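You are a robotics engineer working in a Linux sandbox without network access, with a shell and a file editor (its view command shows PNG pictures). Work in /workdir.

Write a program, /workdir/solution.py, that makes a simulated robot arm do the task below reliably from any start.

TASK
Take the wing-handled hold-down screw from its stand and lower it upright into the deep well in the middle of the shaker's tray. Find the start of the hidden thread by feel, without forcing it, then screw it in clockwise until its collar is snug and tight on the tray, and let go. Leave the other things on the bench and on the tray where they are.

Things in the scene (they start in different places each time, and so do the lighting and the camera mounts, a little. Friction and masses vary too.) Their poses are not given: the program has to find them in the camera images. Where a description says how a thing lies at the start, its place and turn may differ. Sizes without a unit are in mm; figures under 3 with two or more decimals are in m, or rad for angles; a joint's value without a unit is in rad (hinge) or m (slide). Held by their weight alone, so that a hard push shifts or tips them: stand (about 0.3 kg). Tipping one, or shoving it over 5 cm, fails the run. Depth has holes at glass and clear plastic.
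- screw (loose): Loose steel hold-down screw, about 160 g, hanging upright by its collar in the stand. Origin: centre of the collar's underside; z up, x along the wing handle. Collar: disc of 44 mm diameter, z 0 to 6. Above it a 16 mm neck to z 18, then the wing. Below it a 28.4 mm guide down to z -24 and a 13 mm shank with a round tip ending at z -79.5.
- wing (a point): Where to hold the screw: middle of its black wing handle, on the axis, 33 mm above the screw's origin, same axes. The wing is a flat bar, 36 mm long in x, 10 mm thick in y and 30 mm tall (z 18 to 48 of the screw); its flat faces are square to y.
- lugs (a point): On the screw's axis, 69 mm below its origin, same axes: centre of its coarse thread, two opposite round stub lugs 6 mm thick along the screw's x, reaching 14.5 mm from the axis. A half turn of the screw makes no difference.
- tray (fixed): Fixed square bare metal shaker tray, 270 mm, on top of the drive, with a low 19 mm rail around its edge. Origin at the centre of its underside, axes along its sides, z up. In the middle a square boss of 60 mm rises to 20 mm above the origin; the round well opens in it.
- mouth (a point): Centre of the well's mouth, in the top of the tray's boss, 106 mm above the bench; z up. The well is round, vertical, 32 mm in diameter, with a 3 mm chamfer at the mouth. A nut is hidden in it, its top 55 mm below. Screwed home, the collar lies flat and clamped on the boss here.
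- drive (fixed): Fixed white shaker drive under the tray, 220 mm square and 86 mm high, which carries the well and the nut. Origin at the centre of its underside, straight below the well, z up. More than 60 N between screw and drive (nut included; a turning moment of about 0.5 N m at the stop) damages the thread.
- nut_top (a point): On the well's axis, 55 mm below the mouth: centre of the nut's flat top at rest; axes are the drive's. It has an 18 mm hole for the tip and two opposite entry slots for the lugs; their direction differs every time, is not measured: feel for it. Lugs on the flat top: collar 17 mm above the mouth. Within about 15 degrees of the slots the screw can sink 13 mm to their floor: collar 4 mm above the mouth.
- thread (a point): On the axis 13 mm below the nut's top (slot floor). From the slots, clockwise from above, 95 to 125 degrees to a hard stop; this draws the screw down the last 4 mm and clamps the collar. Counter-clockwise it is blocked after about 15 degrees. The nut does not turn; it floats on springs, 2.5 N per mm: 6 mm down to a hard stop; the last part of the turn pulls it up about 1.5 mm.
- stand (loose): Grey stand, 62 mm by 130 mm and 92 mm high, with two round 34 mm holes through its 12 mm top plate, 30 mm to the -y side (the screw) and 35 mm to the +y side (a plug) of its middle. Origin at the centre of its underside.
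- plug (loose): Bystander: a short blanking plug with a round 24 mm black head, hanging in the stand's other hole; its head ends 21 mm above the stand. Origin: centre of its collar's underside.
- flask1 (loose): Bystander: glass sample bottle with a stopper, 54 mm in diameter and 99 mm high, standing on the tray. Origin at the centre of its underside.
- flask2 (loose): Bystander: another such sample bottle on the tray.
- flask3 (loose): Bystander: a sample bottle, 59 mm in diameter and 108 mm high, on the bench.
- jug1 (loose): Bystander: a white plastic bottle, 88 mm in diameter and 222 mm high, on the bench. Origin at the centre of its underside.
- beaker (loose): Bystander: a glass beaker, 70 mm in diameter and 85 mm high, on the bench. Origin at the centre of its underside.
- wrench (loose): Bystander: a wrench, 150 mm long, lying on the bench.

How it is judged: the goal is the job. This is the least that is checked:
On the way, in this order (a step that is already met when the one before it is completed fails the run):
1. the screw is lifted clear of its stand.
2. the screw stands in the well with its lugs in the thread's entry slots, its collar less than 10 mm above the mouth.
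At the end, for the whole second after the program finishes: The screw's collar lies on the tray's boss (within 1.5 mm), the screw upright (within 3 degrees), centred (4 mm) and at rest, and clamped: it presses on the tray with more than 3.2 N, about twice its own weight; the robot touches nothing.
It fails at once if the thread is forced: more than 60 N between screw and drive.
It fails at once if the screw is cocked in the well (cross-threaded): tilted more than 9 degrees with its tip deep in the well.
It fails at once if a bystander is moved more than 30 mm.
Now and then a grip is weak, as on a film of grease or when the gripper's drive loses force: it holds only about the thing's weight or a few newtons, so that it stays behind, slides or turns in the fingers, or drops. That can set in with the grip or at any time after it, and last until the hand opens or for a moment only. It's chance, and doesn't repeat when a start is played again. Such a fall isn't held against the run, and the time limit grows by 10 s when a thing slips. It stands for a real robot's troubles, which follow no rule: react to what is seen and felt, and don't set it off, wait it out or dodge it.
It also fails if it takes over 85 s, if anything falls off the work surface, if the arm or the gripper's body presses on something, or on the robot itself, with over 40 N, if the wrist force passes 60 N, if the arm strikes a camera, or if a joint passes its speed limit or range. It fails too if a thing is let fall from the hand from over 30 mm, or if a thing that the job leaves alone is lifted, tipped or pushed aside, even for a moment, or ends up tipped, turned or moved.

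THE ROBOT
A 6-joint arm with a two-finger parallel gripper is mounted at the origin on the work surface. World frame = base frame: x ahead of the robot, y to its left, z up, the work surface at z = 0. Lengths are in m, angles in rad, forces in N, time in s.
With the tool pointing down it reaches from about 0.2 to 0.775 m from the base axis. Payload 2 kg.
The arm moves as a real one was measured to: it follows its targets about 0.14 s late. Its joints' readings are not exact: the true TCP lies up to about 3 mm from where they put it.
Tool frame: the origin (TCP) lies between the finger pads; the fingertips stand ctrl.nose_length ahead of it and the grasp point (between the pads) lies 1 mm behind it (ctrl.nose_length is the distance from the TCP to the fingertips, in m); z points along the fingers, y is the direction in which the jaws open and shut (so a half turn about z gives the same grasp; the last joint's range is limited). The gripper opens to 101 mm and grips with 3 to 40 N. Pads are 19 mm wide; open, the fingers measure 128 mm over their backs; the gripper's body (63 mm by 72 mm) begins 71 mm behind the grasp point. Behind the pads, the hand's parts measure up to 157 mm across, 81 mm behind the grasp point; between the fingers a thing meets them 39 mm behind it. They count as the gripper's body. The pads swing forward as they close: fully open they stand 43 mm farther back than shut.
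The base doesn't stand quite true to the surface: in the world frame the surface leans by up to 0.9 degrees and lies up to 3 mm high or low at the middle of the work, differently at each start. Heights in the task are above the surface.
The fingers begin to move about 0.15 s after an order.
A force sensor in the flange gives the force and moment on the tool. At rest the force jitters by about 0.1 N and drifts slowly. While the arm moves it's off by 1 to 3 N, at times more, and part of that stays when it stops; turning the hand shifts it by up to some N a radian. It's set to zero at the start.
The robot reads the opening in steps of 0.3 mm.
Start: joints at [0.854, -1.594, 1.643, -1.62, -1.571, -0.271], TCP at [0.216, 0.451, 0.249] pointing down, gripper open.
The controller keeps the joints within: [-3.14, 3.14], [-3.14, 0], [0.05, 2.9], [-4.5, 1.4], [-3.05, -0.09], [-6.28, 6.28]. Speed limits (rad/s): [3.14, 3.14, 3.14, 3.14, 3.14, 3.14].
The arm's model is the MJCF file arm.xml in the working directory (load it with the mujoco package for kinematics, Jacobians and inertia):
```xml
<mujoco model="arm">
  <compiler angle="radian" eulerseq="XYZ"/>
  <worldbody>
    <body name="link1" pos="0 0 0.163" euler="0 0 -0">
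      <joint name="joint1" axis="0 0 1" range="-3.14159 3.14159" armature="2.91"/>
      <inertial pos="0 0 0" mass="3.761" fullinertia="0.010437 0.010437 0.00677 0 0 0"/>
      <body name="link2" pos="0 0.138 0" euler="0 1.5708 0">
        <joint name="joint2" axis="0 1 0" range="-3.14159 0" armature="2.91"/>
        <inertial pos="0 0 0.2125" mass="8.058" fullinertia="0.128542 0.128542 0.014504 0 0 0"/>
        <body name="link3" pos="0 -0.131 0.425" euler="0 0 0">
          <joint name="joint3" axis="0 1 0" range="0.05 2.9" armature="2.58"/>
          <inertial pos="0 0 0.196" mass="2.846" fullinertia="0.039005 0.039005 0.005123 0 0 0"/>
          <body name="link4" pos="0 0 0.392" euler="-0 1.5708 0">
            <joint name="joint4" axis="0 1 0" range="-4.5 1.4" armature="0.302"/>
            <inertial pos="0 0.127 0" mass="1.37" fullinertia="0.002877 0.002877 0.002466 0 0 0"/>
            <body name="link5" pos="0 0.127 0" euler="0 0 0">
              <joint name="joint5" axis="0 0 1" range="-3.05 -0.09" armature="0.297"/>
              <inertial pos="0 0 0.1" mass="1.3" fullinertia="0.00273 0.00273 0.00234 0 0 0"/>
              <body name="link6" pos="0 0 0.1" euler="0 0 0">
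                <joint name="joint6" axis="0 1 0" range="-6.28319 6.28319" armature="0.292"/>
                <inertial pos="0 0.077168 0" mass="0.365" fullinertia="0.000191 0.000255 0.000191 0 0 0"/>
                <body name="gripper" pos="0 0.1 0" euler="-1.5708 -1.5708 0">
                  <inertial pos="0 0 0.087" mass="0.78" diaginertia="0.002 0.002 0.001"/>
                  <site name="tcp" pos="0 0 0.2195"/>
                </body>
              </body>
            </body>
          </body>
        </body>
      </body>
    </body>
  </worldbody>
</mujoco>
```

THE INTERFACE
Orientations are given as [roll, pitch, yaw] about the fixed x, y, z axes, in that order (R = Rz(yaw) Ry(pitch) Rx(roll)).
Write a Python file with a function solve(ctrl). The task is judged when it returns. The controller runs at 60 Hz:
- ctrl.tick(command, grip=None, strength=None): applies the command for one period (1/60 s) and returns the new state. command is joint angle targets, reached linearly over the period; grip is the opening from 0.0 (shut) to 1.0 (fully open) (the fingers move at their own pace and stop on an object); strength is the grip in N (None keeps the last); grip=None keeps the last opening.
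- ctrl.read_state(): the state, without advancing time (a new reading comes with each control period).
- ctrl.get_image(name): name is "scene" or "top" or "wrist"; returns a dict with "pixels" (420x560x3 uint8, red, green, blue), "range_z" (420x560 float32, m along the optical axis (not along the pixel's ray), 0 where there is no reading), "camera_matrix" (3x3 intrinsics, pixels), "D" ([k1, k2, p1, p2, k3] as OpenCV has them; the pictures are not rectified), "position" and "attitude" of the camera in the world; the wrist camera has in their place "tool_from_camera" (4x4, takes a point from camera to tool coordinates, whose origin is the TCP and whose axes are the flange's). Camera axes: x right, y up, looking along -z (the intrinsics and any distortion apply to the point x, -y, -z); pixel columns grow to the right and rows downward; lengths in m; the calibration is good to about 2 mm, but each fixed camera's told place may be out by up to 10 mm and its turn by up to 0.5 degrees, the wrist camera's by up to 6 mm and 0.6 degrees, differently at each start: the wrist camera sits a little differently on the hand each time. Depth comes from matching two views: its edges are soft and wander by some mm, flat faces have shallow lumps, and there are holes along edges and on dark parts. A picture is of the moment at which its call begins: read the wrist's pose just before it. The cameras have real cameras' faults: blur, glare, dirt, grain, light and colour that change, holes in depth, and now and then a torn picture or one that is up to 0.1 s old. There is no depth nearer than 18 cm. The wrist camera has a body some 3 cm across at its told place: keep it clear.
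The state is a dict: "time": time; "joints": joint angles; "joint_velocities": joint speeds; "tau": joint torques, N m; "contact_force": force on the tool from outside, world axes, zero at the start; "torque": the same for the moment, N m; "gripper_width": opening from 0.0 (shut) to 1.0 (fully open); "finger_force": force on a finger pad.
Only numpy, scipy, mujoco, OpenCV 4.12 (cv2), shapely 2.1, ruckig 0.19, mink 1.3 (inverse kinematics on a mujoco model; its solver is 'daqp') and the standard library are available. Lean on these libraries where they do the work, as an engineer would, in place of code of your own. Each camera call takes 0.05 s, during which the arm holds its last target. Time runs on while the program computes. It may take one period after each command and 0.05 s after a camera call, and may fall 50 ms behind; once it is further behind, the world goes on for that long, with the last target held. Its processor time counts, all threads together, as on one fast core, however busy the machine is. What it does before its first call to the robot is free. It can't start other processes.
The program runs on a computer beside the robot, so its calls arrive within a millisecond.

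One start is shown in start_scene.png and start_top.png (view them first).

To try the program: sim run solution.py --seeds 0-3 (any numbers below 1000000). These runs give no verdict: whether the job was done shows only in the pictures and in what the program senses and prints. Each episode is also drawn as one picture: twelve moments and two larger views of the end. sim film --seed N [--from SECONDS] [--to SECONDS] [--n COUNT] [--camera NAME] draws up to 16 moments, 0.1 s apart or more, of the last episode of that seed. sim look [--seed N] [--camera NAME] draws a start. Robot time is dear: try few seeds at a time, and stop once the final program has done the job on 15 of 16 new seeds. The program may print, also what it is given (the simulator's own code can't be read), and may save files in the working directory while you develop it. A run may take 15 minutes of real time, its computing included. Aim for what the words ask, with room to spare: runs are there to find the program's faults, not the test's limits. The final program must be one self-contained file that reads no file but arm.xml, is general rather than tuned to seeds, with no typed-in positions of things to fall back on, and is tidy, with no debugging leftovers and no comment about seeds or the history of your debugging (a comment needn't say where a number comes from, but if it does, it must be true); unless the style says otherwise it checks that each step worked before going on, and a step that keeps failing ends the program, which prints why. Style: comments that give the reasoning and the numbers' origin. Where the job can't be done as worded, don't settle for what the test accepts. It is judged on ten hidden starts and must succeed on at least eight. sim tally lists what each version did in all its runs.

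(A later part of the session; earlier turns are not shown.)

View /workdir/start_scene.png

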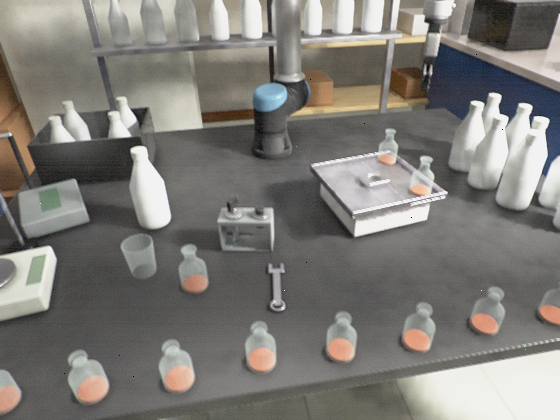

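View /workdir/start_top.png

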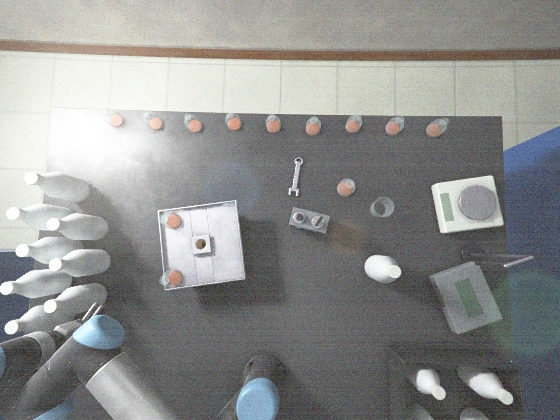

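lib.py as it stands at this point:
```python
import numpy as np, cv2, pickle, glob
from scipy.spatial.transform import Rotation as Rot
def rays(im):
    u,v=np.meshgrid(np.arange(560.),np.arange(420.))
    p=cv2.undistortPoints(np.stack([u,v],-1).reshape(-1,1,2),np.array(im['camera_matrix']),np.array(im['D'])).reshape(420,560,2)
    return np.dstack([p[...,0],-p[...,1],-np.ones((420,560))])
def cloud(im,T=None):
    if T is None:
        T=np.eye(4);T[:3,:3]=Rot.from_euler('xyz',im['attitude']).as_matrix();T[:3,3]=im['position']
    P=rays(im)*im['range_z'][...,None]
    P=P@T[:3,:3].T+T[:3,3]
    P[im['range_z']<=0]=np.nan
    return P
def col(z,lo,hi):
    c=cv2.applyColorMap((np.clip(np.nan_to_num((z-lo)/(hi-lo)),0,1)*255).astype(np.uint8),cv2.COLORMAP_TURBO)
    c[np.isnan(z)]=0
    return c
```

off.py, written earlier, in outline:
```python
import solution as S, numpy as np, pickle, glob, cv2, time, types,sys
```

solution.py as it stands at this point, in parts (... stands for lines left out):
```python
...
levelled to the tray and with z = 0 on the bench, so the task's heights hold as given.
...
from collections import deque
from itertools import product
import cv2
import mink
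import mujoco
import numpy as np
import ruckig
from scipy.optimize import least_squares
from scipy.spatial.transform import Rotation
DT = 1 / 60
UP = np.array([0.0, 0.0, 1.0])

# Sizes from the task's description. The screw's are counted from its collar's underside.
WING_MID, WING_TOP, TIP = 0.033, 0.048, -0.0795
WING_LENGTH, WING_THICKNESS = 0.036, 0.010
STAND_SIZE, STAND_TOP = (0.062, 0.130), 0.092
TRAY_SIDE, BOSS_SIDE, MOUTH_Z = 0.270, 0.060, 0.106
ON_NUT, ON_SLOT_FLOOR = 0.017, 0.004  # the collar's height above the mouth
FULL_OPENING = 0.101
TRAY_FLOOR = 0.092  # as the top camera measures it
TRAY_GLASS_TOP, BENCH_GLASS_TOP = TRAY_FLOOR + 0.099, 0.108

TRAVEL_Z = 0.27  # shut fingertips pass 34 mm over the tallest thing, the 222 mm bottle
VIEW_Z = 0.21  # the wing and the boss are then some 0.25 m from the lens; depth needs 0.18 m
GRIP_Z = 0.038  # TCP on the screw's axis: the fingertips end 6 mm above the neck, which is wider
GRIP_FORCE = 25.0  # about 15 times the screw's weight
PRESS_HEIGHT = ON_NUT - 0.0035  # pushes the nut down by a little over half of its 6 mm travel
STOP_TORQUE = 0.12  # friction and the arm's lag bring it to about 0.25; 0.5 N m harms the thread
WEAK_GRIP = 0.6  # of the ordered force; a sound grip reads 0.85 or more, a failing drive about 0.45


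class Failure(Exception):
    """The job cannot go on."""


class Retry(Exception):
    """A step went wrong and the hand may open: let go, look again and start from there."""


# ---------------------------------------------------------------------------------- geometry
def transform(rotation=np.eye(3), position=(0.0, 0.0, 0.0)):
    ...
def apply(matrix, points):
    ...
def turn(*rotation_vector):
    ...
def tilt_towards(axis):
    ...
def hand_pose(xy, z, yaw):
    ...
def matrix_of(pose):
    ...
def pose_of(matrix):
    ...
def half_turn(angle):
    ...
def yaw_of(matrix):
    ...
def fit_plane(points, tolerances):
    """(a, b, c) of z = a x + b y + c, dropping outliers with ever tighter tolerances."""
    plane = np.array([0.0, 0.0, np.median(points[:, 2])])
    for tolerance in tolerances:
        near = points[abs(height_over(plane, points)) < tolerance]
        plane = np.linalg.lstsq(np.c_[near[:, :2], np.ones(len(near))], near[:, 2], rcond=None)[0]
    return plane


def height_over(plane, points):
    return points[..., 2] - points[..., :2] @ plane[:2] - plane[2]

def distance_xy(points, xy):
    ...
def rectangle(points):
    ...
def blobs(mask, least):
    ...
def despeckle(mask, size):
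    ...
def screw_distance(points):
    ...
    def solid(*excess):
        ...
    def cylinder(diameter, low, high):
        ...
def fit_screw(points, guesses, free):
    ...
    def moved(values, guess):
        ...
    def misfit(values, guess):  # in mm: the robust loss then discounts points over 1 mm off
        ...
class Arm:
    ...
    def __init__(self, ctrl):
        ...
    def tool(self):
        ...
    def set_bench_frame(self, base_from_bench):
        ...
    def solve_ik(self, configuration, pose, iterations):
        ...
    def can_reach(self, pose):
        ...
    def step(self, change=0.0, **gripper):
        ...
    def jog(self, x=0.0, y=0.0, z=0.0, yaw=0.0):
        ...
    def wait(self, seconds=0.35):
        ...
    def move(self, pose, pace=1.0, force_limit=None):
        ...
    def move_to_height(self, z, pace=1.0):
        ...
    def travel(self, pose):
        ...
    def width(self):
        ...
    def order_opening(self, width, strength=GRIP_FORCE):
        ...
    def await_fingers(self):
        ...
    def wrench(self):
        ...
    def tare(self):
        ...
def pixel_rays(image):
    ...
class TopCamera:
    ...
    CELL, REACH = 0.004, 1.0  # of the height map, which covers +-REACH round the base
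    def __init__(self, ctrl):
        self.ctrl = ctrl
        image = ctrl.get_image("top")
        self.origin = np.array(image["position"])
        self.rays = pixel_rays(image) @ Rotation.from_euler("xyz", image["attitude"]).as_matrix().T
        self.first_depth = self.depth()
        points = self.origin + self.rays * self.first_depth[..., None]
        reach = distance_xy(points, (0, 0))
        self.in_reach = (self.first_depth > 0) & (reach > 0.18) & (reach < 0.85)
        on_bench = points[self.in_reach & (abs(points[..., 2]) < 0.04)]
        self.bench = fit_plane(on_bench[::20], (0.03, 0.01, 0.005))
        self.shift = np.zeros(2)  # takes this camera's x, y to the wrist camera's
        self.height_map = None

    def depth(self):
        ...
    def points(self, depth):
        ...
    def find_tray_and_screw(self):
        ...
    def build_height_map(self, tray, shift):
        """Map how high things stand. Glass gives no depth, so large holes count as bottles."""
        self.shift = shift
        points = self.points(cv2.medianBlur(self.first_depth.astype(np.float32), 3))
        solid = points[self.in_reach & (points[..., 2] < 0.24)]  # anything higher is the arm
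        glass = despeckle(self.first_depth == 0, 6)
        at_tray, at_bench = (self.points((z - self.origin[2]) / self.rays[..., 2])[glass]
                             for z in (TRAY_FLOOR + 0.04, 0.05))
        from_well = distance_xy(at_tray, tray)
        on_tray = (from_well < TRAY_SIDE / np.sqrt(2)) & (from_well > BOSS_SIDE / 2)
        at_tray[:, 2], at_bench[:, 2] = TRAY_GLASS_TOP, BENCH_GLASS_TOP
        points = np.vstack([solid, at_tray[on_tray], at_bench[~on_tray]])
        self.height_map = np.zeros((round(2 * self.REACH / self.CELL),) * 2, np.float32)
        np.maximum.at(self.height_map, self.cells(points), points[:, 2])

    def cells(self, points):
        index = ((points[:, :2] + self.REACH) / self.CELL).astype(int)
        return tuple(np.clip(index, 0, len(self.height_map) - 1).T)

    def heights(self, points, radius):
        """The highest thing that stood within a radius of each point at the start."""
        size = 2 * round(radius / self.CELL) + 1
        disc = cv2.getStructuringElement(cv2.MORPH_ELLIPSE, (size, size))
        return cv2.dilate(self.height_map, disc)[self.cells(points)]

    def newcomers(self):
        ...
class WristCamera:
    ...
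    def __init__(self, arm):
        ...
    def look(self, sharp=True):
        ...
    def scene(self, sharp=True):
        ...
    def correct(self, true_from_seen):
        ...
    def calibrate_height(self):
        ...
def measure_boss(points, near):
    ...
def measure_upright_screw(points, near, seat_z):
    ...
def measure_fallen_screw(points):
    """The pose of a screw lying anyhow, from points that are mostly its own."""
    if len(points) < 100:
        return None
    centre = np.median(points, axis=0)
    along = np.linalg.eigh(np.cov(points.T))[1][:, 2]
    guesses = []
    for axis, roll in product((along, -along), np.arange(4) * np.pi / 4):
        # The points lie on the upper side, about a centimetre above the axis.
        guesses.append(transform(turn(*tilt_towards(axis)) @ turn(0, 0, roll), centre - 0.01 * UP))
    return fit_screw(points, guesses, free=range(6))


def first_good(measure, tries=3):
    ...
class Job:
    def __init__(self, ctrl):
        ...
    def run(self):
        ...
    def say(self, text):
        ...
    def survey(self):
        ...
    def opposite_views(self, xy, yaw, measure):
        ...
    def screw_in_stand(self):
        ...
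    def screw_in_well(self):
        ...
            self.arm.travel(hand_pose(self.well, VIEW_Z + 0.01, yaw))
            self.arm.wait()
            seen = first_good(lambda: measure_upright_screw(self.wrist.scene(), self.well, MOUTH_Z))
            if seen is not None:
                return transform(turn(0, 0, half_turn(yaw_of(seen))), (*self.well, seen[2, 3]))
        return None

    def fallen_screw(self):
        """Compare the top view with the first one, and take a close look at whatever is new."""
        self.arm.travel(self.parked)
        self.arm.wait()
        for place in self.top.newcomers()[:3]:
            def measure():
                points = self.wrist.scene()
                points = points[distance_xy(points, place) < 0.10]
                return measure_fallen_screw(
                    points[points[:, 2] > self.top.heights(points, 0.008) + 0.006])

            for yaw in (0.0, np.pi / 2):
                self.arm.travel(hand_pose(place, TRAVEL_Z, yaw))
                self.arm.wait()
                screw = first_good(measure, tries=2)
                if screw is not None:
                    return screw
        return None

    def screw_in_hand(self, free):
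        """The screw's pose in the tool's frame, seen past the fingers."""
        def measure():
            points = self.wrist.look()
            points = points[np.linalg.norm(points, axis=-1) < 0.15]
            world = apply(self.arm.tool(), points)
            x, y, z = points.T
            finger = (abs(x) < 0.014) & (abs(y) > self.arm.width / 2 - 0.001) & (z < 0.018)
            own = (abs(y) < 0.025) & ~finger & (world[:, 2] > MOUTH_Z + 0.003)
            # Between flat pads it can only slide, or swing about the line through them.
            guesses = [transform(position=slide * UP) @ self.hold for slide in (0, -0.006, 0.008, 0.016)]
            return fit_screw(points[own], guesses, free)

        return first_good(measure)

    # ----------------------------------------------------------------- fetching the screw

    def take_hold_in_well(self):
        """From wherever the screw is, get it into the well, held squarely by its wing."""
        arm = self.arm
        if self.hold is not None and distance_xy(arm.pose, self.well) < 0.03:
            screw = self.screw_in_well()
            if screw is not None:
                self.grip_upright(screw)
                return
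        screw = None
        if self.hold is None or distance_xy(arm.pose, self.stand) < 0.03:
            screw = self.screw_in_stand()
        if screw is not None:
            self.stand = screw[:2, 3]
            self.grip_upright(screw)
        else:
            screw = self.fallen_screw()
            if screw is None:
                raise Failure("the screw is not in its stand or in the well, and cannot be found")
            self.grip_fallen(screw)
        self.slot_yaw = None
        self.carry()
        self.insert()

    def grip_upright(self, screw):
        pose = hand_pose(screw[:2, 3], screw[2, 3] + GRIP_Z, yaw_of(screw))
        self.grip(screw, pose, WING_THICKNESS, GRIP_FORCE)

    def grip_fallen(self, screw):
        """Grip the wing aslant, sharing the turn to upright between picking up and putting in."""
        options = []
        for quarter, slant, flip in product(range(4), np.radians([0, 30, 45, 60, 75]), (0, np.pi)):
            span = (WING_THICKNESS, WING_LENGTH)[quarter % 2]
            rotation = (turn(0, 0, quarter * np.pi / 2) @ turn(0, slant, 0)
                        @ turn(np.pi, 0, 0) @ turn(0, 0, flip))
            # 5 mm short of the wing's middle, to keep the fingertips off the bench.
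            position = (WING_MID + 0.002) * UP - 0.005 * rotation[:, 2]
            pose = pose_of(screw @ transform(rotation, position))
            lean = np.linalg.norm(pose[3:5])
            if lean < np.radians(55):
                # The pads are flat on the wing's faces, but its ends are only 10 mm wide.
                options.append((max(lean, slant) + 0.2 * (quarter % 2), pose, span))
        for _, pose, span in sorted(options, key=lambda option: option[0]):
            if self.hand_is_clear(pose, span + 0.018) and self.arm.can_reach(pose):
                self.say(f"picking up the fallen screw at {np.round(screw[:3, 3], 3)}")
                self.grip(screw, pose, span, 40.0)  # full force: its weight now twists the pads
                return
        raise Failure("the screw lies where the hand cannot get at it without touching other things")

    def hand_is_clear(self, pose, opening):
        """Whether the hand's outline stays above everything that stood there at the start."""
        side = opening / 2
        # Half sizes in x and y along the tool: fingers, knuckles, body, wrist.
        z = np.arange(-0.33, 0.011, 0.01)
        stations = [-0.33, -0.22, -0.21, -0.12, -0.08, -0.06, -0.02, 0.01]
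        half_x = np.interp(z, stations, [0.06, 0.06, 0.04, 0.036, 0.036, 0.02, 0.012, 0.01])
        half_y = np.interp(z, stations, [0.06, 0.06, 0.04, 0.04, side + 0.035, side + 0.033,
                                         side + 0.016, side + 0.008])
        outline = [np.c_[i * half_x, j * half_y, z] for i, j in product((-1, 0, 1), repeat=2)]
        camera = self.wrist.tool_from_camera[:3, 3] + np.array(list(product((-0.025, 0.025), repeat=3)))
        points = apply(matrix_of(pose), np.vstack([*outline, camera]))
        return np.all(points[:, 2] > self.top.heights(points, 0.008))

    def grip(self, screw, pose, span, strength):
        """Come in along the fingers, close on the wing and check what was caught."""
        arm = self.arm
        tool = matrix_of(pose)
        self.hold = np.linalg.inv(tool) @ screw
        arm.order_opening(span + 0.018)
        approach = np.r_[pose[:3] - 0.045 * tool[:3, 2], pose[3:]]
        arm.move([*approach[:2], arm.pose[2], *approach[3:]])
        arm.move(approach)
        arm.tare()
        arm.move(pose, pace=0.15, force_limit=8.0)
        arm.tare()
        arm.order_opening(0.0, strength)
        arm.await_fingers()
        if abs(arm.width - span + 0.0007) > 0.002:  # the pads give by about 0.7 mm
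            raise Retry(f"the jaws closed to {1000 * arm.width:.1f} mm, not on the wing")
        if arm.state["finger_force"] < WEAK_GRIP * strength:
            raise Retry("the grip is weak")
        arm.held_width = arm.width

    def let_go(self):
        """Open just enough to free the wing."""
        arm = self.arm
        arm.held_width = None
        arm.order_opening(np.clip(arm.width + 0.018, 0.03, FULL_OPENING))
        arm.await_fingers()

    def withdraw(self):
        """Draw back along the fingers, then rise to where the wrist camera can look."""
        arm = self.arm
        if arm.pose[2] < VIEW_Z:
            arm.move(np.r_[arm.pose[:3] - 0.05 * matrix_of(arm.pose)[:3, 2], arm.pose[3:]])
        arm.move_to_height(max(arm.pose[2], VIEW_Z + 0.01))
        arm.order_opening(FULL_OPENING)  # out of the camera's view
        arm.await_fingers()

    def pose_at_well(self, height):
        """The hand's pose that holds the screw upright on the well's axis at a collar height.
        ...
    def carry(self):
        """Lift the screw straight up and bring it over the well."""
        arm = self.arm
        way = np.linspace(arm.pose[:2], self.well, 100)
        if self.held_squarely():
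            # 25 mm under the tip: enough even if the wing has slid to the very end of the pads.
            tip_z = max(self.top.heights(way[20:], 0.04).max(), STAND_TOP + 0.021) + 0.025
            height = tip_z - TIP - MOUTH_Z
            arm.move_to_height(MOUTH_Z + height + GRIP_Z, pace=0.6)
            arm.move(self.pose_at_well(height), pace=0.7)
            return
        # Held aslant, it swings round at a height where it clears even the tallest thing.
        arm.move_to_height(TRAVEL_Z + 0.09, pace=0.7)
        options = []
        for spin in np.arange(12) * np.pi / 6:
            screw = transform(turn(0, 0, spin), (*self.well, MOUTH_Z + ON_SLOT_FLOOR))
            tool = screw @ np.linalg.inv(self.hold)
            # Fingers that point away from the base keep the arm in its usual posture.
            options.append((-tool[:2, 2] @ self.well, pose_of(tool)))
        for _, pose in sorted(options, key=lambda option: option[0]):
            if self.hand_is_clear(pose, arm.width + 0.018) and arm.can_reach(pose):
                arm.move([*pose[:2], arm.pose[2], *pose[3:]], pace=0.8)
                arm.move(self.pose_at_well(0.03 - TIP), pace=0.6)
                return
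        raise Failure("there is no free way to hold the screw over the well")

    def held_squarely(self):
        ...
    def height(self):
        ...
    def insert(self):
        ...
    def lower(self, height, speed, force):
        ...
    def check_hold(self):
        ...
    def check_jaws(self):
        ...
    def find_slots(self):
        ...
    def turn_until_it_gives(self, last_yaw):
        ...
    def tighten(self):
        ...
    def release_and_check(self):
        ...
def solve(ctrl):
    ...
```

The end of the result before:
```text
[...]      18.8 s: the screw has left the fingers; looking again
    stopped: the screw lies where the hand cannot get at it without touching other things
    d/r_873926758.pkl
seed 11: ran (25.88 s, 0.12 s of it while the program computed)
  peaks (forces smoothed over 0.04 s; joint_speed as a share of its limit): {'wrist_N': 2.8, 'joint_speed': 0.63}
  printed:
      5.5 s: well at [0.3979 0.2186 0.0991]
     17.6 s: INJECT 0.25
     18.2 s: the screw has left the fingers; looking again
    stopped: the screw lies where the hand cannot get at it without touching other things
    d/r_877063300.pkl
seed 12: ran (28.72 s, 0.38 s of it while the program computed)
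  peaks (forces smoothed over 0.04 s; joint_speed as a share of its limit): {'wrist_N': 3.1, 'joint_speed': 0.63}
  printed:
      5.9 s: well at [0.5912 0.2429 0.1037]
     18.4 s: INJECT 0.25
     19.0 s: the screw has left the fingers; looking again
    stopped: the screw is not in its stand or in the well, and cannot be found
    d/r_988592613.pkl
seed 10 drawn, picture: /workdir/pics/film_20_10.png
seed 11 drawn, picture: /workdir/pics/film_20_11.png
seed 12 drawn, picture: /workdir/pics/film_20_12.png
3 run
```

```bash
cd /workdir; python3 -c "
from lib import *
rows=[]
for f in ('d/r_873926758.pkl','d/r_877063300.pkl','d/r_988592613.pkl'):
    L,IM=pickle.load(open(f,'rb'));print([(i[0],i[1]) for i in IM[12:]])
    t=[i for i in IM if i[1]=='top'][-1][3];w=IM[-1][3]
    rows.append(np.hstack([cv2.resize(t['pixels'][110:320,120:400,::-1],None,fx=2,fy=2),w['pixels'][...,::-1],col(cloud(w,IM[-1][4][0]@IM[-1][4][1])[...,2],0,.12)]))
cv2.imwrite('m.png',np.vstack(rows))"
```

View /workdir/m.png

```text
[('fallen_screw', 'top'), ('fallen_screw', 'top'), ('fallen_screw', 'top'), ('fallen_screw', 'wrist'), ('fallen_screw', 'wrist'), ('fallen_screw', 'wrist')]
[('fallen_screw', 'top'), ('fallen_screw', 'top'), ('fallen_screw', 'top'), ('fallen_screw', 'wrist')]
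[('fallen_screw', 'top'), ('fallen_screw', 'top'), ('fallen_screw', 'top'), ('fallen_screw', 'wrist'), ('fallen_screw', 'wrist'), ('fallen_screw', 'wrist'), ('fallen_screw', 'wrist')]
```

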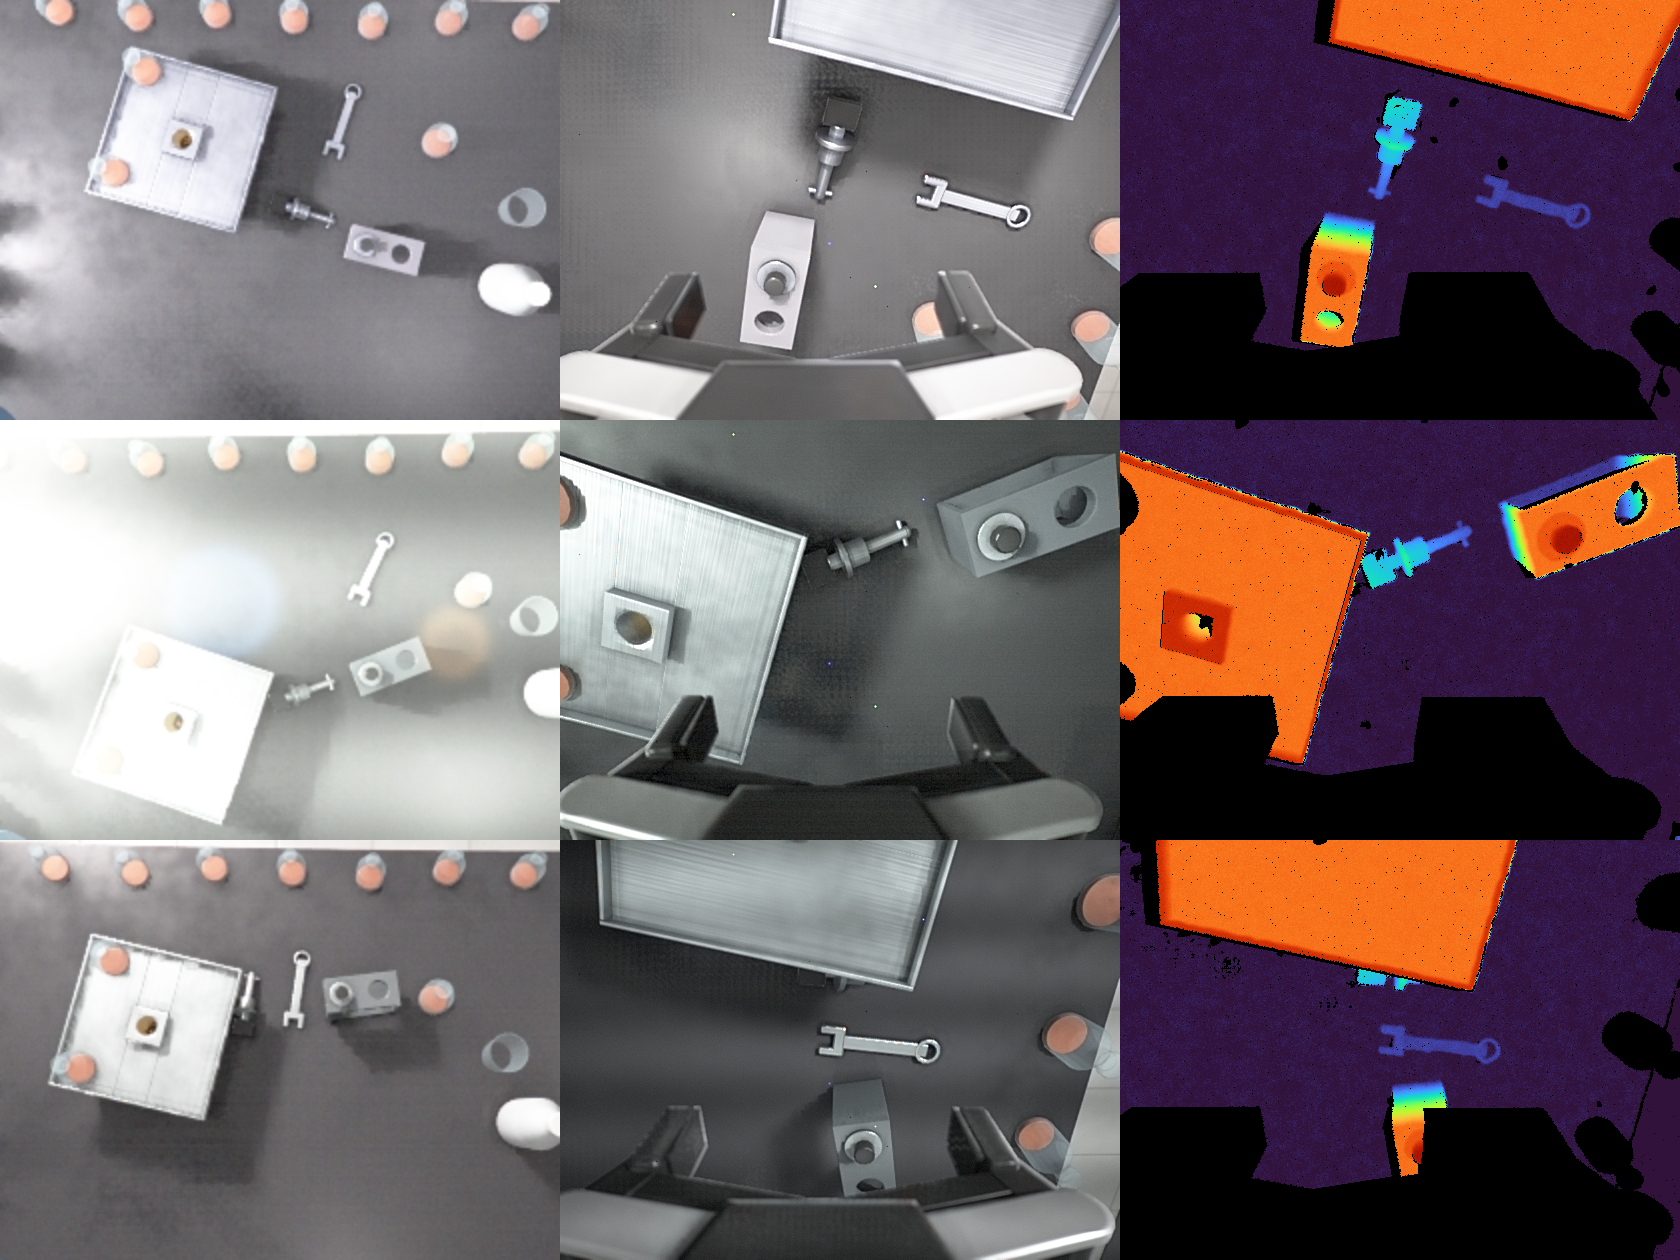

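```bash
cd /workdir; python3 - <<'E'
s=open('solution.py').read()
a=s.index('    def fallen_screw');b=s.index('    def screw_in_hand')
s=s[:a]+'''    def fallen_screw(self):
        """Compare the top view with the first one, and take a close look at whatever is new."""
        self.arm.travel(self.parked)
        self.arm.wait()
        for place in self.top.newcomers()[:3]:
            screw = self.screw_lying_at(place)
            if screw is not None:
                return screw
        raise Failure("the screw is not in its stand or in the well, and cannot be found")

    def screw_lying_at(self, place):
        def measure():
            points = self.wrist.scene()
            new = distance_xy(points, place) < 0.09
            new[new] = points[new, 2] > self.top.heights(points[new], 0.008) + 0.004
            # Grown a little, so that the gaps along its depth edges do not split the screw up.
            parts = blobs(cv2.dilate(despeckle(new, 3).astype(np.uint8), np.ones((9, 9))), 300)
            return measure_fallen_screw(points[parts[0] & new]) if parts else None

        def obstruction(yaw):  # the camera sits out along the tool's x axis
            way = place[:2] + np.outer(np.linspace(0.01, 0.06, 6), (np.cos(yaw), np.sin(yaw)))
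            return round(self.top.heights(way, 0.03).mean() / 0.01)

        for yaw in sorted((0.0, np.pi / 2, -np.pi / 2, np.pi), key=obstruction)[:3]:
            self.arm.travel(hand_pose(place, TRAVEL_Z, yaw))
            self.arm.wait()
            screw = first_good(measure, tries=2)
            if screw is not None:
                return screw
        return None

'''+s[b:]
s=s.replace('''            screw = self.fallen_screw()
            if screw is None:
                raise Failure("the screw is not in its stand or in the well, and cannot be found")
            self.grip_fallen(screw)
''','''            self.grip_fallen(self.fallen_screw())
''')
a=s.index('    def grip_fallen');b=s.index('    def hand_is_clear')
s=s[:a]+'''    def grip_fallen(self, screw):
        """Get a fallen screw by its wing, first moving it into the open if that is hemmed in."""
        self.say(f"the screw lies at {np.round(screw[:3, 3], 3)}")
        grasp = self.free_grasp(screw, WING_GRASPS)
        if grasp is None:
            screw = self.move_into_the_open(screw)
            grasp = self.free_grasp(screw, WING_GRASPS)
        if grasp is None:
            raise Failure("the fallen screw's wing cannot be reached")
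        self.grip(screw, *grasp, FULL_FORCE)

    def move_into_the_open(self, screw):
        """Take the screw by its body and lay it on free bench, with its wing towards the base."""
        arm = self.arm
        grasp = self.free_grasp(screw, BODY_GRASPS)
        if grasp is None:
            raise Failure("the screw lies where the hand cannot get at it without touching things")
        self.grip(screw, *grasp, FULL_FORCE)
        place = self.top.open_place(screw[:2, 3])
        # Lying on its collar's rim (radius 22 mm) and its tip, the wing end is 12 degrees up.
        axis = np.r_[-place / np.linalg.norm(place) * np.cos(0.21), np.sin(0.21)]
        swing = turn(0, 0, np.arctan2(axis[1], axis[0]) - np.arctan2(screw[1, 2], screw[0, 2]))
        rotation = turn(*np.cross(swing @ screw[:3, 2], axis)) @ swing @ screw[:3, :3]
        pose = pose_of(transform(rotation, (*place, 0.025)) @ np.linalg.inv(self.hold))
        self.back_out()
        arm.move_to_height(TRAVEL_Z)
        arm.move([*pose[:2], TRAVEL_Z, *pose[3:]])
        arm.move_to_height(pose[2] + 0.015)
        arm.tare()
        while arm.pose[2] > pose[2] and arm.wrench[2] < 4.0:
            arm.jog(z=-0.015)
        self.let_go()
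        self.withdraw()
        screw = self.screw_lying_at(place)
        if screw is None:
            raise Retry("the screw is not where it was laid down")
        return screw

    def free_grasp(self, screw, grasps):
        """The hand's pose and opening for the best grasp that there is room for, if any."""
        options = []
        for (station, span, roll, slant), flip in product(grasps, (0, np.pi)):
            rotation = turn(0, 0, roll) @ turn(0, slant, 0) @ turn(np.pi, 0, 0) @ turn(0, 0, flip)
            # The fingertips reach only 7 mm past the axis, to keep them off the bench.
            pose = pose_of(screw @ transform(rotation, station * UP - 0.007 * rotation[:, 2]))
            lean = np.linalg.norm(pose[3:5])
            # By the wing, the turn to upright is best shared between picking up and putting in.
            cost = max(lean, slant) if station > 0 else lean - 10 * station
            if lean < np.radians(50):
                options.append((cost + 0.01 * abs(pose[5]), pose, span))
        for _, pose, span in sorted(options, key=lambda option: option[0]):
            if self.hand_is_clear(pose, span + PLAY) and self.arm.can_reach(pose):
                return pose, span
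        return None

'''+s[b:]
s=s.replace('span + 0.018','span + PLAY').replace('arm.width + 0.018','arm.width + PLAY')
s=s.replace('''PRESS_HEIGHT =''','''FULL_FORCE = 40.0  # for a screw held on its side, whose weight twists it in the pads
PLAY = 0.016  # how much wider than what they take the jaws are opened
PRESS_HEIGHT =''',1)
s=s.replace('''

class Failure''','''
# Ways to take a fallen screw: (place on its axis, width there, roll about the axis, slant to it).
# The wing can be taken across its faces or its ends; the guide and the shank from any side.
WING_GRASPS = [(WING_MID + 0.002, (WING_THICKNESS, WING_LENGTH)[quarter % 2], quarter * np.pi / 2, slant)
               for quarter in range(4) for slant in np.radians([0, 30, 45, 55])]
BODY_GRASPS = [(station, span, roll, slant)
               for station, span in ((-0.013, 0.0284), (-0.037, 0.013))
               for roll in np.radians(range(0, 360, 15)) for slant in np.radians([90, 105, 120])]


class Failure''',1)
s=s.replace('''    def withdraw(self):
        """Draw back along the fingers, then rise to where the wrist camera can look."""
        arm = self.arm
        if arm.pose[2] < VIEW_Z:
            arm.move(np.r_[arm.pose[:3] - 0.05 * matrix_of(arm.pose)[:3, 2], arm.pose[3:]])
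''','''    def back_out(self):
        """Draw back along the fingers, or straight up if they hold the screw against something."""
        arm = self.arm
        away = -matrix_of(arm.pose)[:3, 2]
        arm.move(np.r_[arm.pose[:3] + 0.05 * away, arm.pose[3:]], pace=0.7)

    def withdraw(self):
        """Rise clear to where the wrist camera can look."""
        arm = self.arm
        if arm.pose[2] < VIEW_Z and np.any(abs(arm.pose[3:5]) > 0.1):
            self.back_out()
''').replace(', or straight up if they hold the screw against something."""',', the way that was found free on coming in."""')
s=s.replace('''        size = 2 * round(radius / self.CELL) + 1
        disc = cv2.getStructuringElement(cv2.MORPH_ELLIPSE, (size, size))
        return cv2.dilate(self.height_map, disc)[self.cells(points)]
''','''        if radius not in self.grown_maps:
            size = 2 * round(radius / self.CELL) + 1
            disc = cv2.getStructuringElement(cv2.MORPH_ELLIPSE, (size, size))
            self.grown_maps[radius] = cv2.dilate(self.height_map, disc)
        return self.grown_maps[radius][self.cells(points)]

    def open_place(self, near):
        """The nearest spot, well within reach, with 0.13 m of bare bench all round it."""
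        spots = np.array([(r * np.cos(a), r * np.sin(a)) for r in np.arange(0.34, 0.58, 0.02)
                          for a in np.arange(-1.0, 1.0, 0.04)])
        # Smoothed, the map's noise stays under 3.5 mm, while the flat wrench still shows.
        bare = (cv2.medianBlur(self.height_map, 5) < 0.0035).astype(np.uint8)
        room = cv2.distanceTransform(bare, cv2.DIST_L2, 5)[self.cells(spots)] * self.CELL
        return spots[np.argmax(np.minimum(room, 0.13) - 0.02 * distance_xy(spots, near))]
''')
s=s.replace("        self.height_map = None\n","        self.height_map = None\n        self.grown_maps = {}\n")
s=s.replace('''        arm.move_to_height(TRAVEL_Z + 0.09, pace=0.7)''','''        self.back_out()
        arm.move_to_height(TRAVEL_Z + 0.09)''')
open('solution.py','w').write(s)
E
cat > off2.py <<'E'
from off import *
import lib
rows=[]
for f,well in (('d/r_873926758.pkl',(.6518,.1843)),('d/r_877063300.pkl',(.3979,.2186)),('d/r_988592613.pkl',(.5912,.2429))):
    L,IM=pickle.load(open(f,'rb'));tops=[i[3] for i in IM if i[1]=='top'];it=iter([tops[0]]+tops[1:])
    st=L[-1][2]
    ctrl=types.SimpleNamespace(get_image=lambda n: next(it) if n=='top' else IM[-1][3],read_state=lambda:st)
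    J=S.Job(ctrl);tray,_=J.top.find_tray_and_screw();J.well=np.array(well);J.top.build_height_map(J.well,J.well-tray)
    pl=J.top.newcomers();print(f,pl,'open',J.top.open_place(pl[0]))
    hm=J.top.height_map[300:480,120:380]; rows.append(np.hstack([lib.col(hm,0,.2),lib.col(cv2.medianBlur(hm,5),0,.007)]))
    arm0=J.arm
    for rec in IM:
        if rec[0]=='fallen_screw' and rec[1]=='wrist':
            J.wrist,_=cam(rec);J.arm=types.SimpleNamespace(travel=lambda p:0,wait=lambda:0)
            t=time.time();T=J.screw_lying_at(pl[0]);print(None if T is None else (T[:3,3]*1e3,T[:3,2],T[2,0]),time.time()-t)
            if T is not None:
                J.arm=arm0
                for G in (S.WING_GRASPS,S.BODY_GRASPS):
                    t=time.time();print('   ',J.free_grasp(T,G),time.time()-t)
cv2.imwrite('m.png',cv2.resize(np.vstack(rows),None,fx=2.4,fy=2.4,interpolation=0))
E
python3 off2.py
```

View /workdir/m.png

```text
d/r_873926758.pkl [array([ 0.53, -0.01,  0.03])] open [0.38 0.02]
(array([539.08, -14.99,  21.63]), array([0.26, 0.94, 0.21]), np.float64(-0.14841494319450885)) 0.18169903755187988
    None 0.004818439483642578
    (array([ 0.53, -0.03,  0.03,  0.17, -0.16,  1.29]), 0.0284) 0.032079458236694336
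(array([538.7 , -14.99,  21.69]), array([0.25, 0.95, 0.21]), np.float64(-0.15168283539655011)) 0.1428661346435547
    None 0.004766225814819336
    (array([ 0.53, -0.03,  0.03,  0.17, -0.16,  1.3 ]), 0.0284) 0.031069517135620117
(array([539.76,  -9.9 ,  22.63]), array([0.25, 0.94, 0.21]), np.float64(-0.14008860853793498)) 0.13422274589538574
    None 0.004754781723022461
    (array([ 0.54, -0.02,  0.03,  0.17, -0.17,  1.3 ]), 0.0284) 0.03106832504272461
d/r_877063300.pkl [array([0.44, 0.02, 0.03])] open [ 0.31 -0.13]
(array([445.53,  14.38,  21.8 ]), array([-0.33,  0.92,  0.21]), np.float64(0.1722628721612598)) 0.17808055877685547
    None 0.0031516551971435547
    (array([ 0.45,  0.  ,  0.03,  0.23, -0.01, -1.23]), 0.0284) 0.022439956665039062
d/r_988592613.pkl [array([0.62, 0.08, 0.03])] open [ 0.48 -0.02]
(array([609.79,  81.77,  18.07]), array([ 0.99, -0.03, -0.12]), np.float64(-0.9333099261618287)) 0.14650440216064453
    None 0.0027189254760742188
    None 0.034375667572021484
(array([610.86,  81.67,  17.98]), array([ 0.99, -0.01, -0.11]), np.float64(0.9208098416229928)) 0.15194201469421387
    None 0.004351139068603516
    None 0.03640890121459961
None 1.4528968334197998
None 1.9965181350708008
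```

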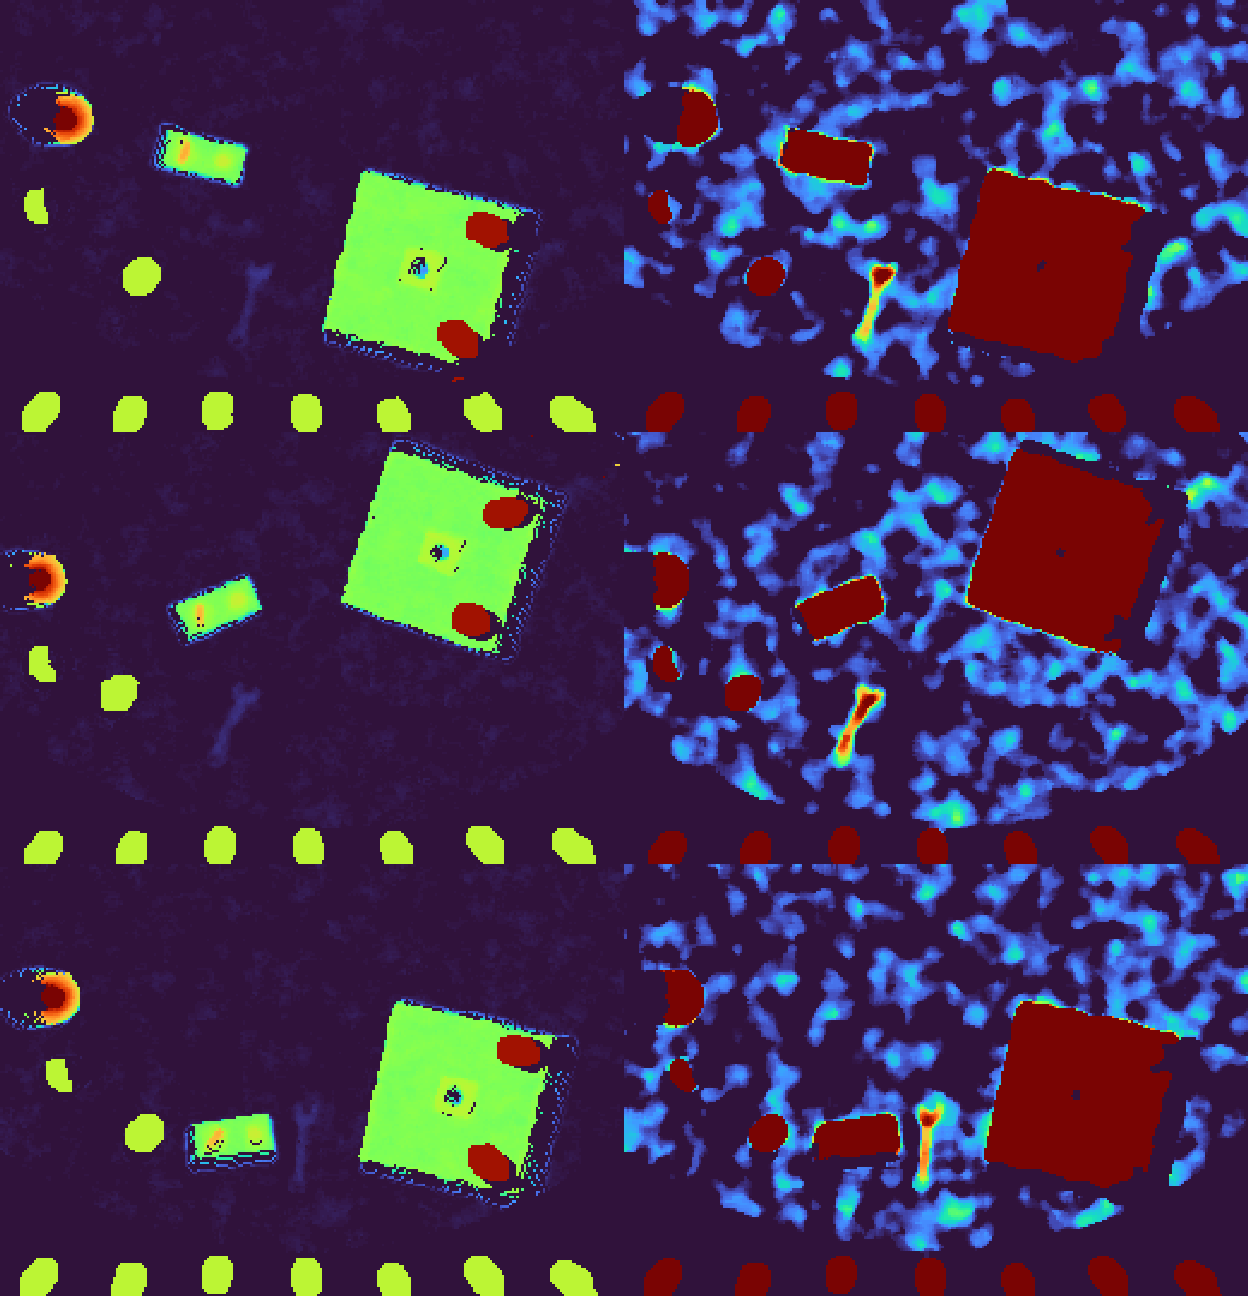

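```bash
cd /workdir; cat > off3.py <<'E'
from off import *
rows=[]
for f,well in (('d/r_873926758.pkl',(.6518,.1843)),('d/r_877063300.pkl',(.3979,.2186))):
    L,IM=pickle.load(open(f,'rb'));tops=[i[3] for i in IM if i[1]=='top'];it=iter(tops)
    st=L[-1][2]
    ctrl=types.SimpleNamespace(get_image=lambda n: next(it) if n=='top' else IM[-1][3],read_state=lambda:st)
    J=S.Job(ctrl);tray,_=J.top.find_tray_and_screw();J.well=np.array(well);J.top.build_height_map(J.well,J.well-tray)
    pl=J.top.newcomers();m=S.measure_fallen_screw;PP=[]
    def mm(p): PP.append(p);return m(p)
    S.measure_fallen_screw=mm
    for rec in IM:
        if rec[0]=='fallen_screw' and rec[1]=='wrist':
            J.wrist,_=cam(rec);J.arm=types.SimpleNamespace(travel=lambda p:0,wait=lambda:0)
            T=J.screw_lying_at(pl[0]);q=(PP[-1]-T[:3,3])@T[:3,:3]
            print([round(float(np.log1p((1e3*S.screw_distance(q+[0,0,d*1e-3]))**2).mean()),3) for d in range(-6,7)])
            I=[]
            zz,xx=np.meshgrid(np.arange(700)/5-85,np.arange(260)/5-26)
            for ax in (0,1):
                g=np.zeros((zz.size,3));g[:,2]=zz.ravel();g[:,ax]=xx.ravel()
                img=np.full((260,700,3),255,np.uint8);img[S.screw_distance(g/1e3).reshape(260,700)<0]=220
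                for p in q*1e3: cv2.circle(img,(int((p[2]+85)*5),int((p[ax]+26)*5)),1,(0,0,200),-1)
                I.append(img)
            rows.append(np.hstack(I))
    S.measure_fallen_screw=m
cv2.imwrite('m.png',np.vstack(rows))
E
python3 off3.py
```

View /workdir/m.png

```text
[0.741, 0.674, 0.622, 0.557, 0.491, 0.44, 0.436, 0.481, 0.571, 0.675, 0.783, 0.892, 1.002]
[0.75, 0.686, 0.647, 0.597, 0.524, 0.46, 0.426, 0.466, 0.554, 0.665, 0.779, 0.895, 1.015]
[1.432, 1.327, 1.202, 1.055, 0.875, 0.689, 0.615, 0.659, 0.703, 0.657, 0.528, 0.405, 0.419]
[1.981, 1.878, 1.801, 1.742, 1.699, 1.674, 1.666, 1.675, 1.715, 1.775, 1.841, 1.917, 1.998]
```

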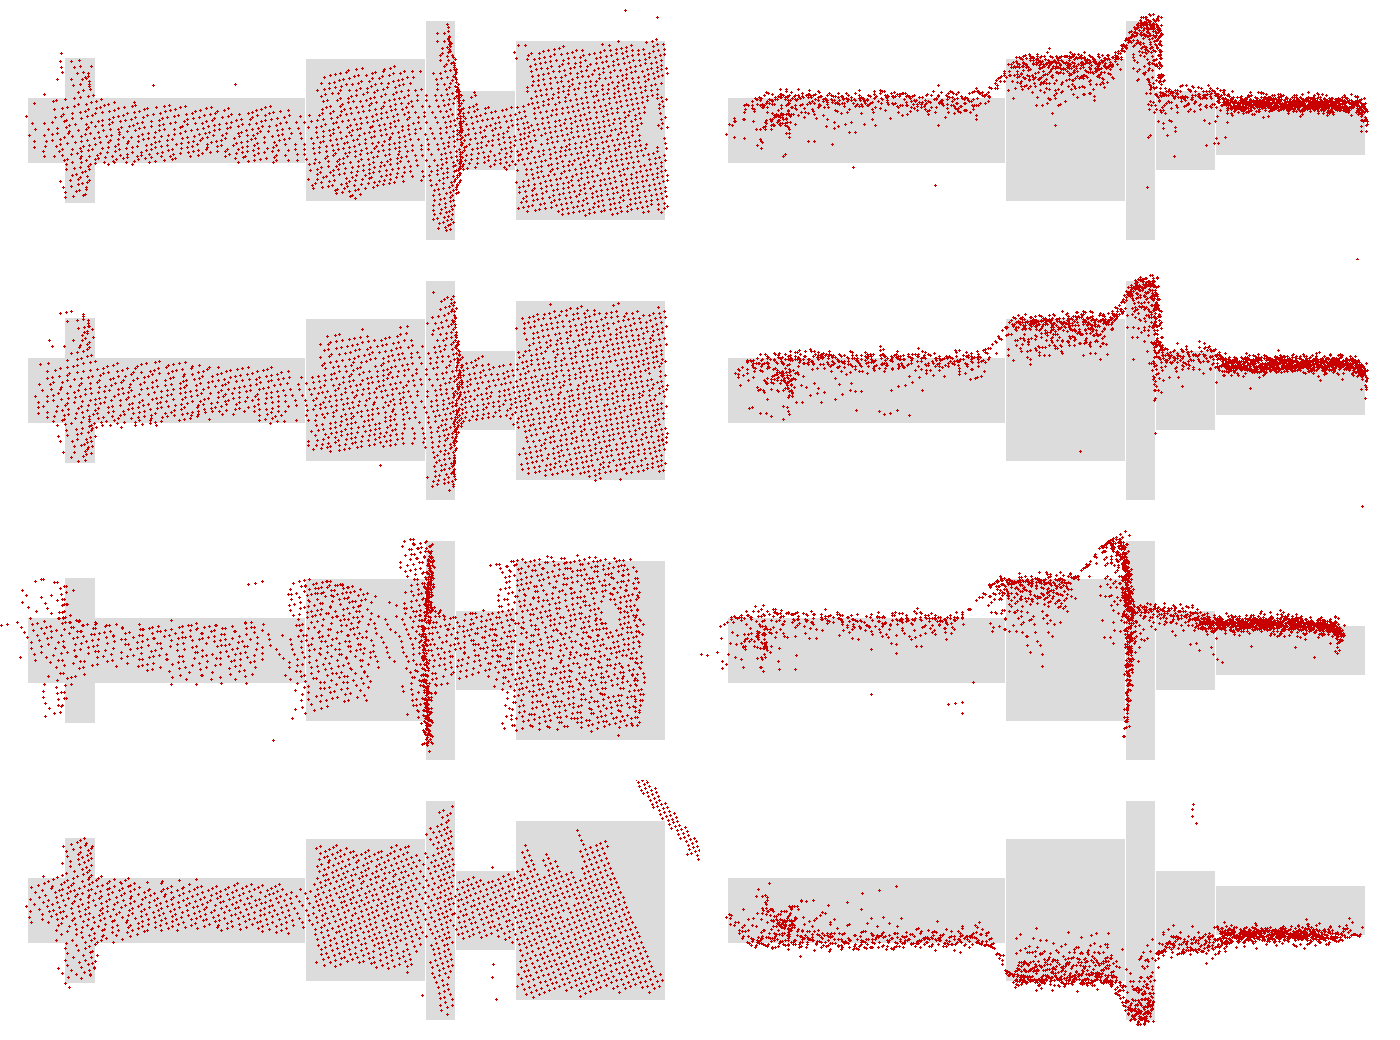

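```bash
cd /workdir; python3 - <<'E'
s=open('solution.py').read()
s=s.replace('''    return fit_screw(points, guesses, free=range(6))
''','''    screw = fit_screw(points, guesses, free=range(6))
    if screw is None:
        return None
    # The collar's two faces are easily mixed up, so try again from its thickness either way.
    guesses = [screw @ transform(position=shift * UP) for shift in (-0.006, 0.0, 0.006)]
    return fit_screw(points, guesses, free=range(6))
''')
s=s.replace('''            new = distance_xy(points, place) < 0.09
''','''            new = (distance_xy(points, place) < 0.09) & (abs(points[..., 2] - place[2]) < 0.045)
''')
s=s.replace("screw = self.screw_lying_at(place)\n        if screw is None:\n            raise Retry","screw = self.screw_lying_at(np.r_[place, 0.025])\n        if screw is None:\n            raise Retry")
s=s.replace('''points[:, 2])

    def cells''','''points[:, 2])
        # The tray's rail is too thin to show from here, so it is drawn in along the tray's edge.
        raised = cv2.morphologyEx((self.height_map > 0.08).astype(np.uint8), cv2.MORPH_CLOSE,
                                  np.ones((3, 3)))
        outline = blobs(raised, 1)
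        inside = next(blob for blob in outline if blob[self.cells(tray + [[0.045, 0.0]])])
        rail = inside & ~cv2.erode(inside.astype(np.uint8), np.ones((5, 5))).astype(bool)
        self.height_map[rail] = np.maximum(self.height_map[rail], RAIL_TOP)

    def cells''')
s=s.replace('''        outline = blobs(raised, 1)
        inside = next(blob for blob in outline if blob[self.cells(tray + [[0.045, 0.0]])])
        rail = inside & ~cv2.erode(inside.astype(np.uint8), np.ones((5, 5))).astype(bool)
''','''        rail = (raised > 0) & (cv2.erode(raised, np.ones((5, 5))) == 0)
''').replace("so it is drawn in along the tray's edge.","so everything of the tray's height gets one.")
s=s.replace("TRAY_SIDE, BOSS_SIDE, MOUTH_Z = 0.270, 0.060, 0.106","TRAY_SIDE, BOSS_SIDE, RAIL_TOP, MOUTH_Z = 0.270, 0.060, 0.105, 0.106")
s=s.replace("under 3.5 mm","under 4.5 mm").replace("< 0.0035).astype","< 0.0045).astype")
s=s.replace("for slide in (0, -0.006, 0.008, 0.016)]","\n                       for slide in np.arange(-0.006, 0.02, 0.006)]").replace("self.hold \n","self.hold\n")
open('solution.py','w').write(s)
E
python3 off2.py; (cat solution.py; echo "FR=[.25]"; cat drop.txt tap.txt) > dev.py; sim run dev.py --seeds 10;  (cat solution.py; echo "FR=[.55]"; cat drop.txt tap.txt) > dev.py; sim run dev.py --seeds 12
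```

```text
d/r_873926758.pkl [array([ 0.53, -0.01,  0.03])] open [0.36 0.  ]
(array([539.08, -14.99,  21.63]), array([0.26, 0.94, 0.21]), np.float64(-0.1483678391453066)) 0.22443580627441406
    None 0.005213499069213867
    (array([ 0.53, -0.03,  0.03,  0.17, -0.16,  1.29]), 0.0284) 0.035967111587524414
(array([538.7 , -14.99,  21.69]), array([0.25, 0.95, 0.21]), np.float64(-0.1516619285715065)) 0.18833589553833008
    None 0.00461125373840332
    (array([ 0.53, -0.03,  0.03,  0.17, -0.16,  1.3 ]), 0.0284) 0.03198361396789551
(array([538.36, -15.01,  21.54]), array([0.25, 0.94, 0.21]), np.float64(-0.1378383286118586)) 0.15712714195251465
    None 0.004736900329589844
    (array([ 0.53, -0.03,  0.03,  0.17, -0.17,  1.3 ]), 0.0284) 0.03229331970214844
d/r_877063300.pkl [array([0.44, 0.02, 0.03])] open [ 0.31 -0.13]
(array([444.97,  14.66,  22.04]), array([-0.34,  0.92,  0.21]), np.float64(-0.17383826993491575)) 0.3977503776550293
    None 0.006208658218383789
    (array([ 0.45,  0.  ,  0.03,  0.22, -0.01, -1.22]), 0.0284) 0.04293370246887207
d/r_988592613.pkl [array([0.62, 0.08, 0.03])] open [ 0.48 -0.02]
(array([609.78,  81.76,  18.08]), array([ 0.99, -0.03, -0.12]), np.float64(-0.9330517008230731)) 0.30512475967407227
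    None 0.0047724246978759766
    None 0.049936771392822266
(array([610.85,  81.66,  17.98]), array([ 0.99, -0.01, -0.11]), np.float64(0.920970786364591)) 0.2243962287902832
    None 0.003973484039306641
    None 0.04446840286254883
(array([606.04,  80.18,  16.7 ]), array([ 0.97, -0.13, -0.22]), np.float64(0.47860181176547556)) 0.2979409694671631
    None 0.0034093856811523438
    None 0.04871869087219238
(array([607.1 ,  81.13,  17.01]), array([ 0.98, -0.03, -0.19]), np.float64(-0.8169762644366156)) 0.24079227447509766
    None 0.0030388832092285156
    None 0.044090986251831055
seed 10: ran (44.83 s, 0.29 s of it while the program computed)
  peaks (forces smoothed over 0.04 s; joint_speed as a share of its limit): {'wrist_N': 4.17, 'joint_speed': 0.71}
  printed:
      6.1 s: well at [0.6518 0.1843 0.1056]
     18.2 s: INJECT 0.25
     18.8 s: the screw has left the fingers; looking again
     25.2 s: the screw lies at [ 0.539 -0.011  0.022]
    stopped: the fallen screw's wing cannot be reached
    d/r_338310573.pkl
seed 10 drawn, picture: /workdir/pics/film_21_10.png
1 run
seed 12: stopped at 85.00 s: out of time (85.0 s, 0.25 s of it while the program computed)
  peaks (forces smoothed over 0.04 s; joint_speed as a share of its limit): {'wrist_N': 4.58, 'joint_speed': 0.91}
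  printed:
      5.9 s: well at [0.5912 0.2429 0.1037]
     18.9 s: INJECT 0.55
     19.5 s: the screw has left the fingers; looking again
     25.6 s: the screw lies at [0.592 0.004 0.022]
     57.6 s: the screw is stood in the well to be gripped squarely; looking again
     66.2 s: the screw lies at [0.588 0.242 0.122]
     80.1 s: the screw is stood in the well to be gripped squarely; looking again
    d/r_574350450.pkl
seed 12 drawn, picture: /workdir/pics/film_22_12.png
1 run
```

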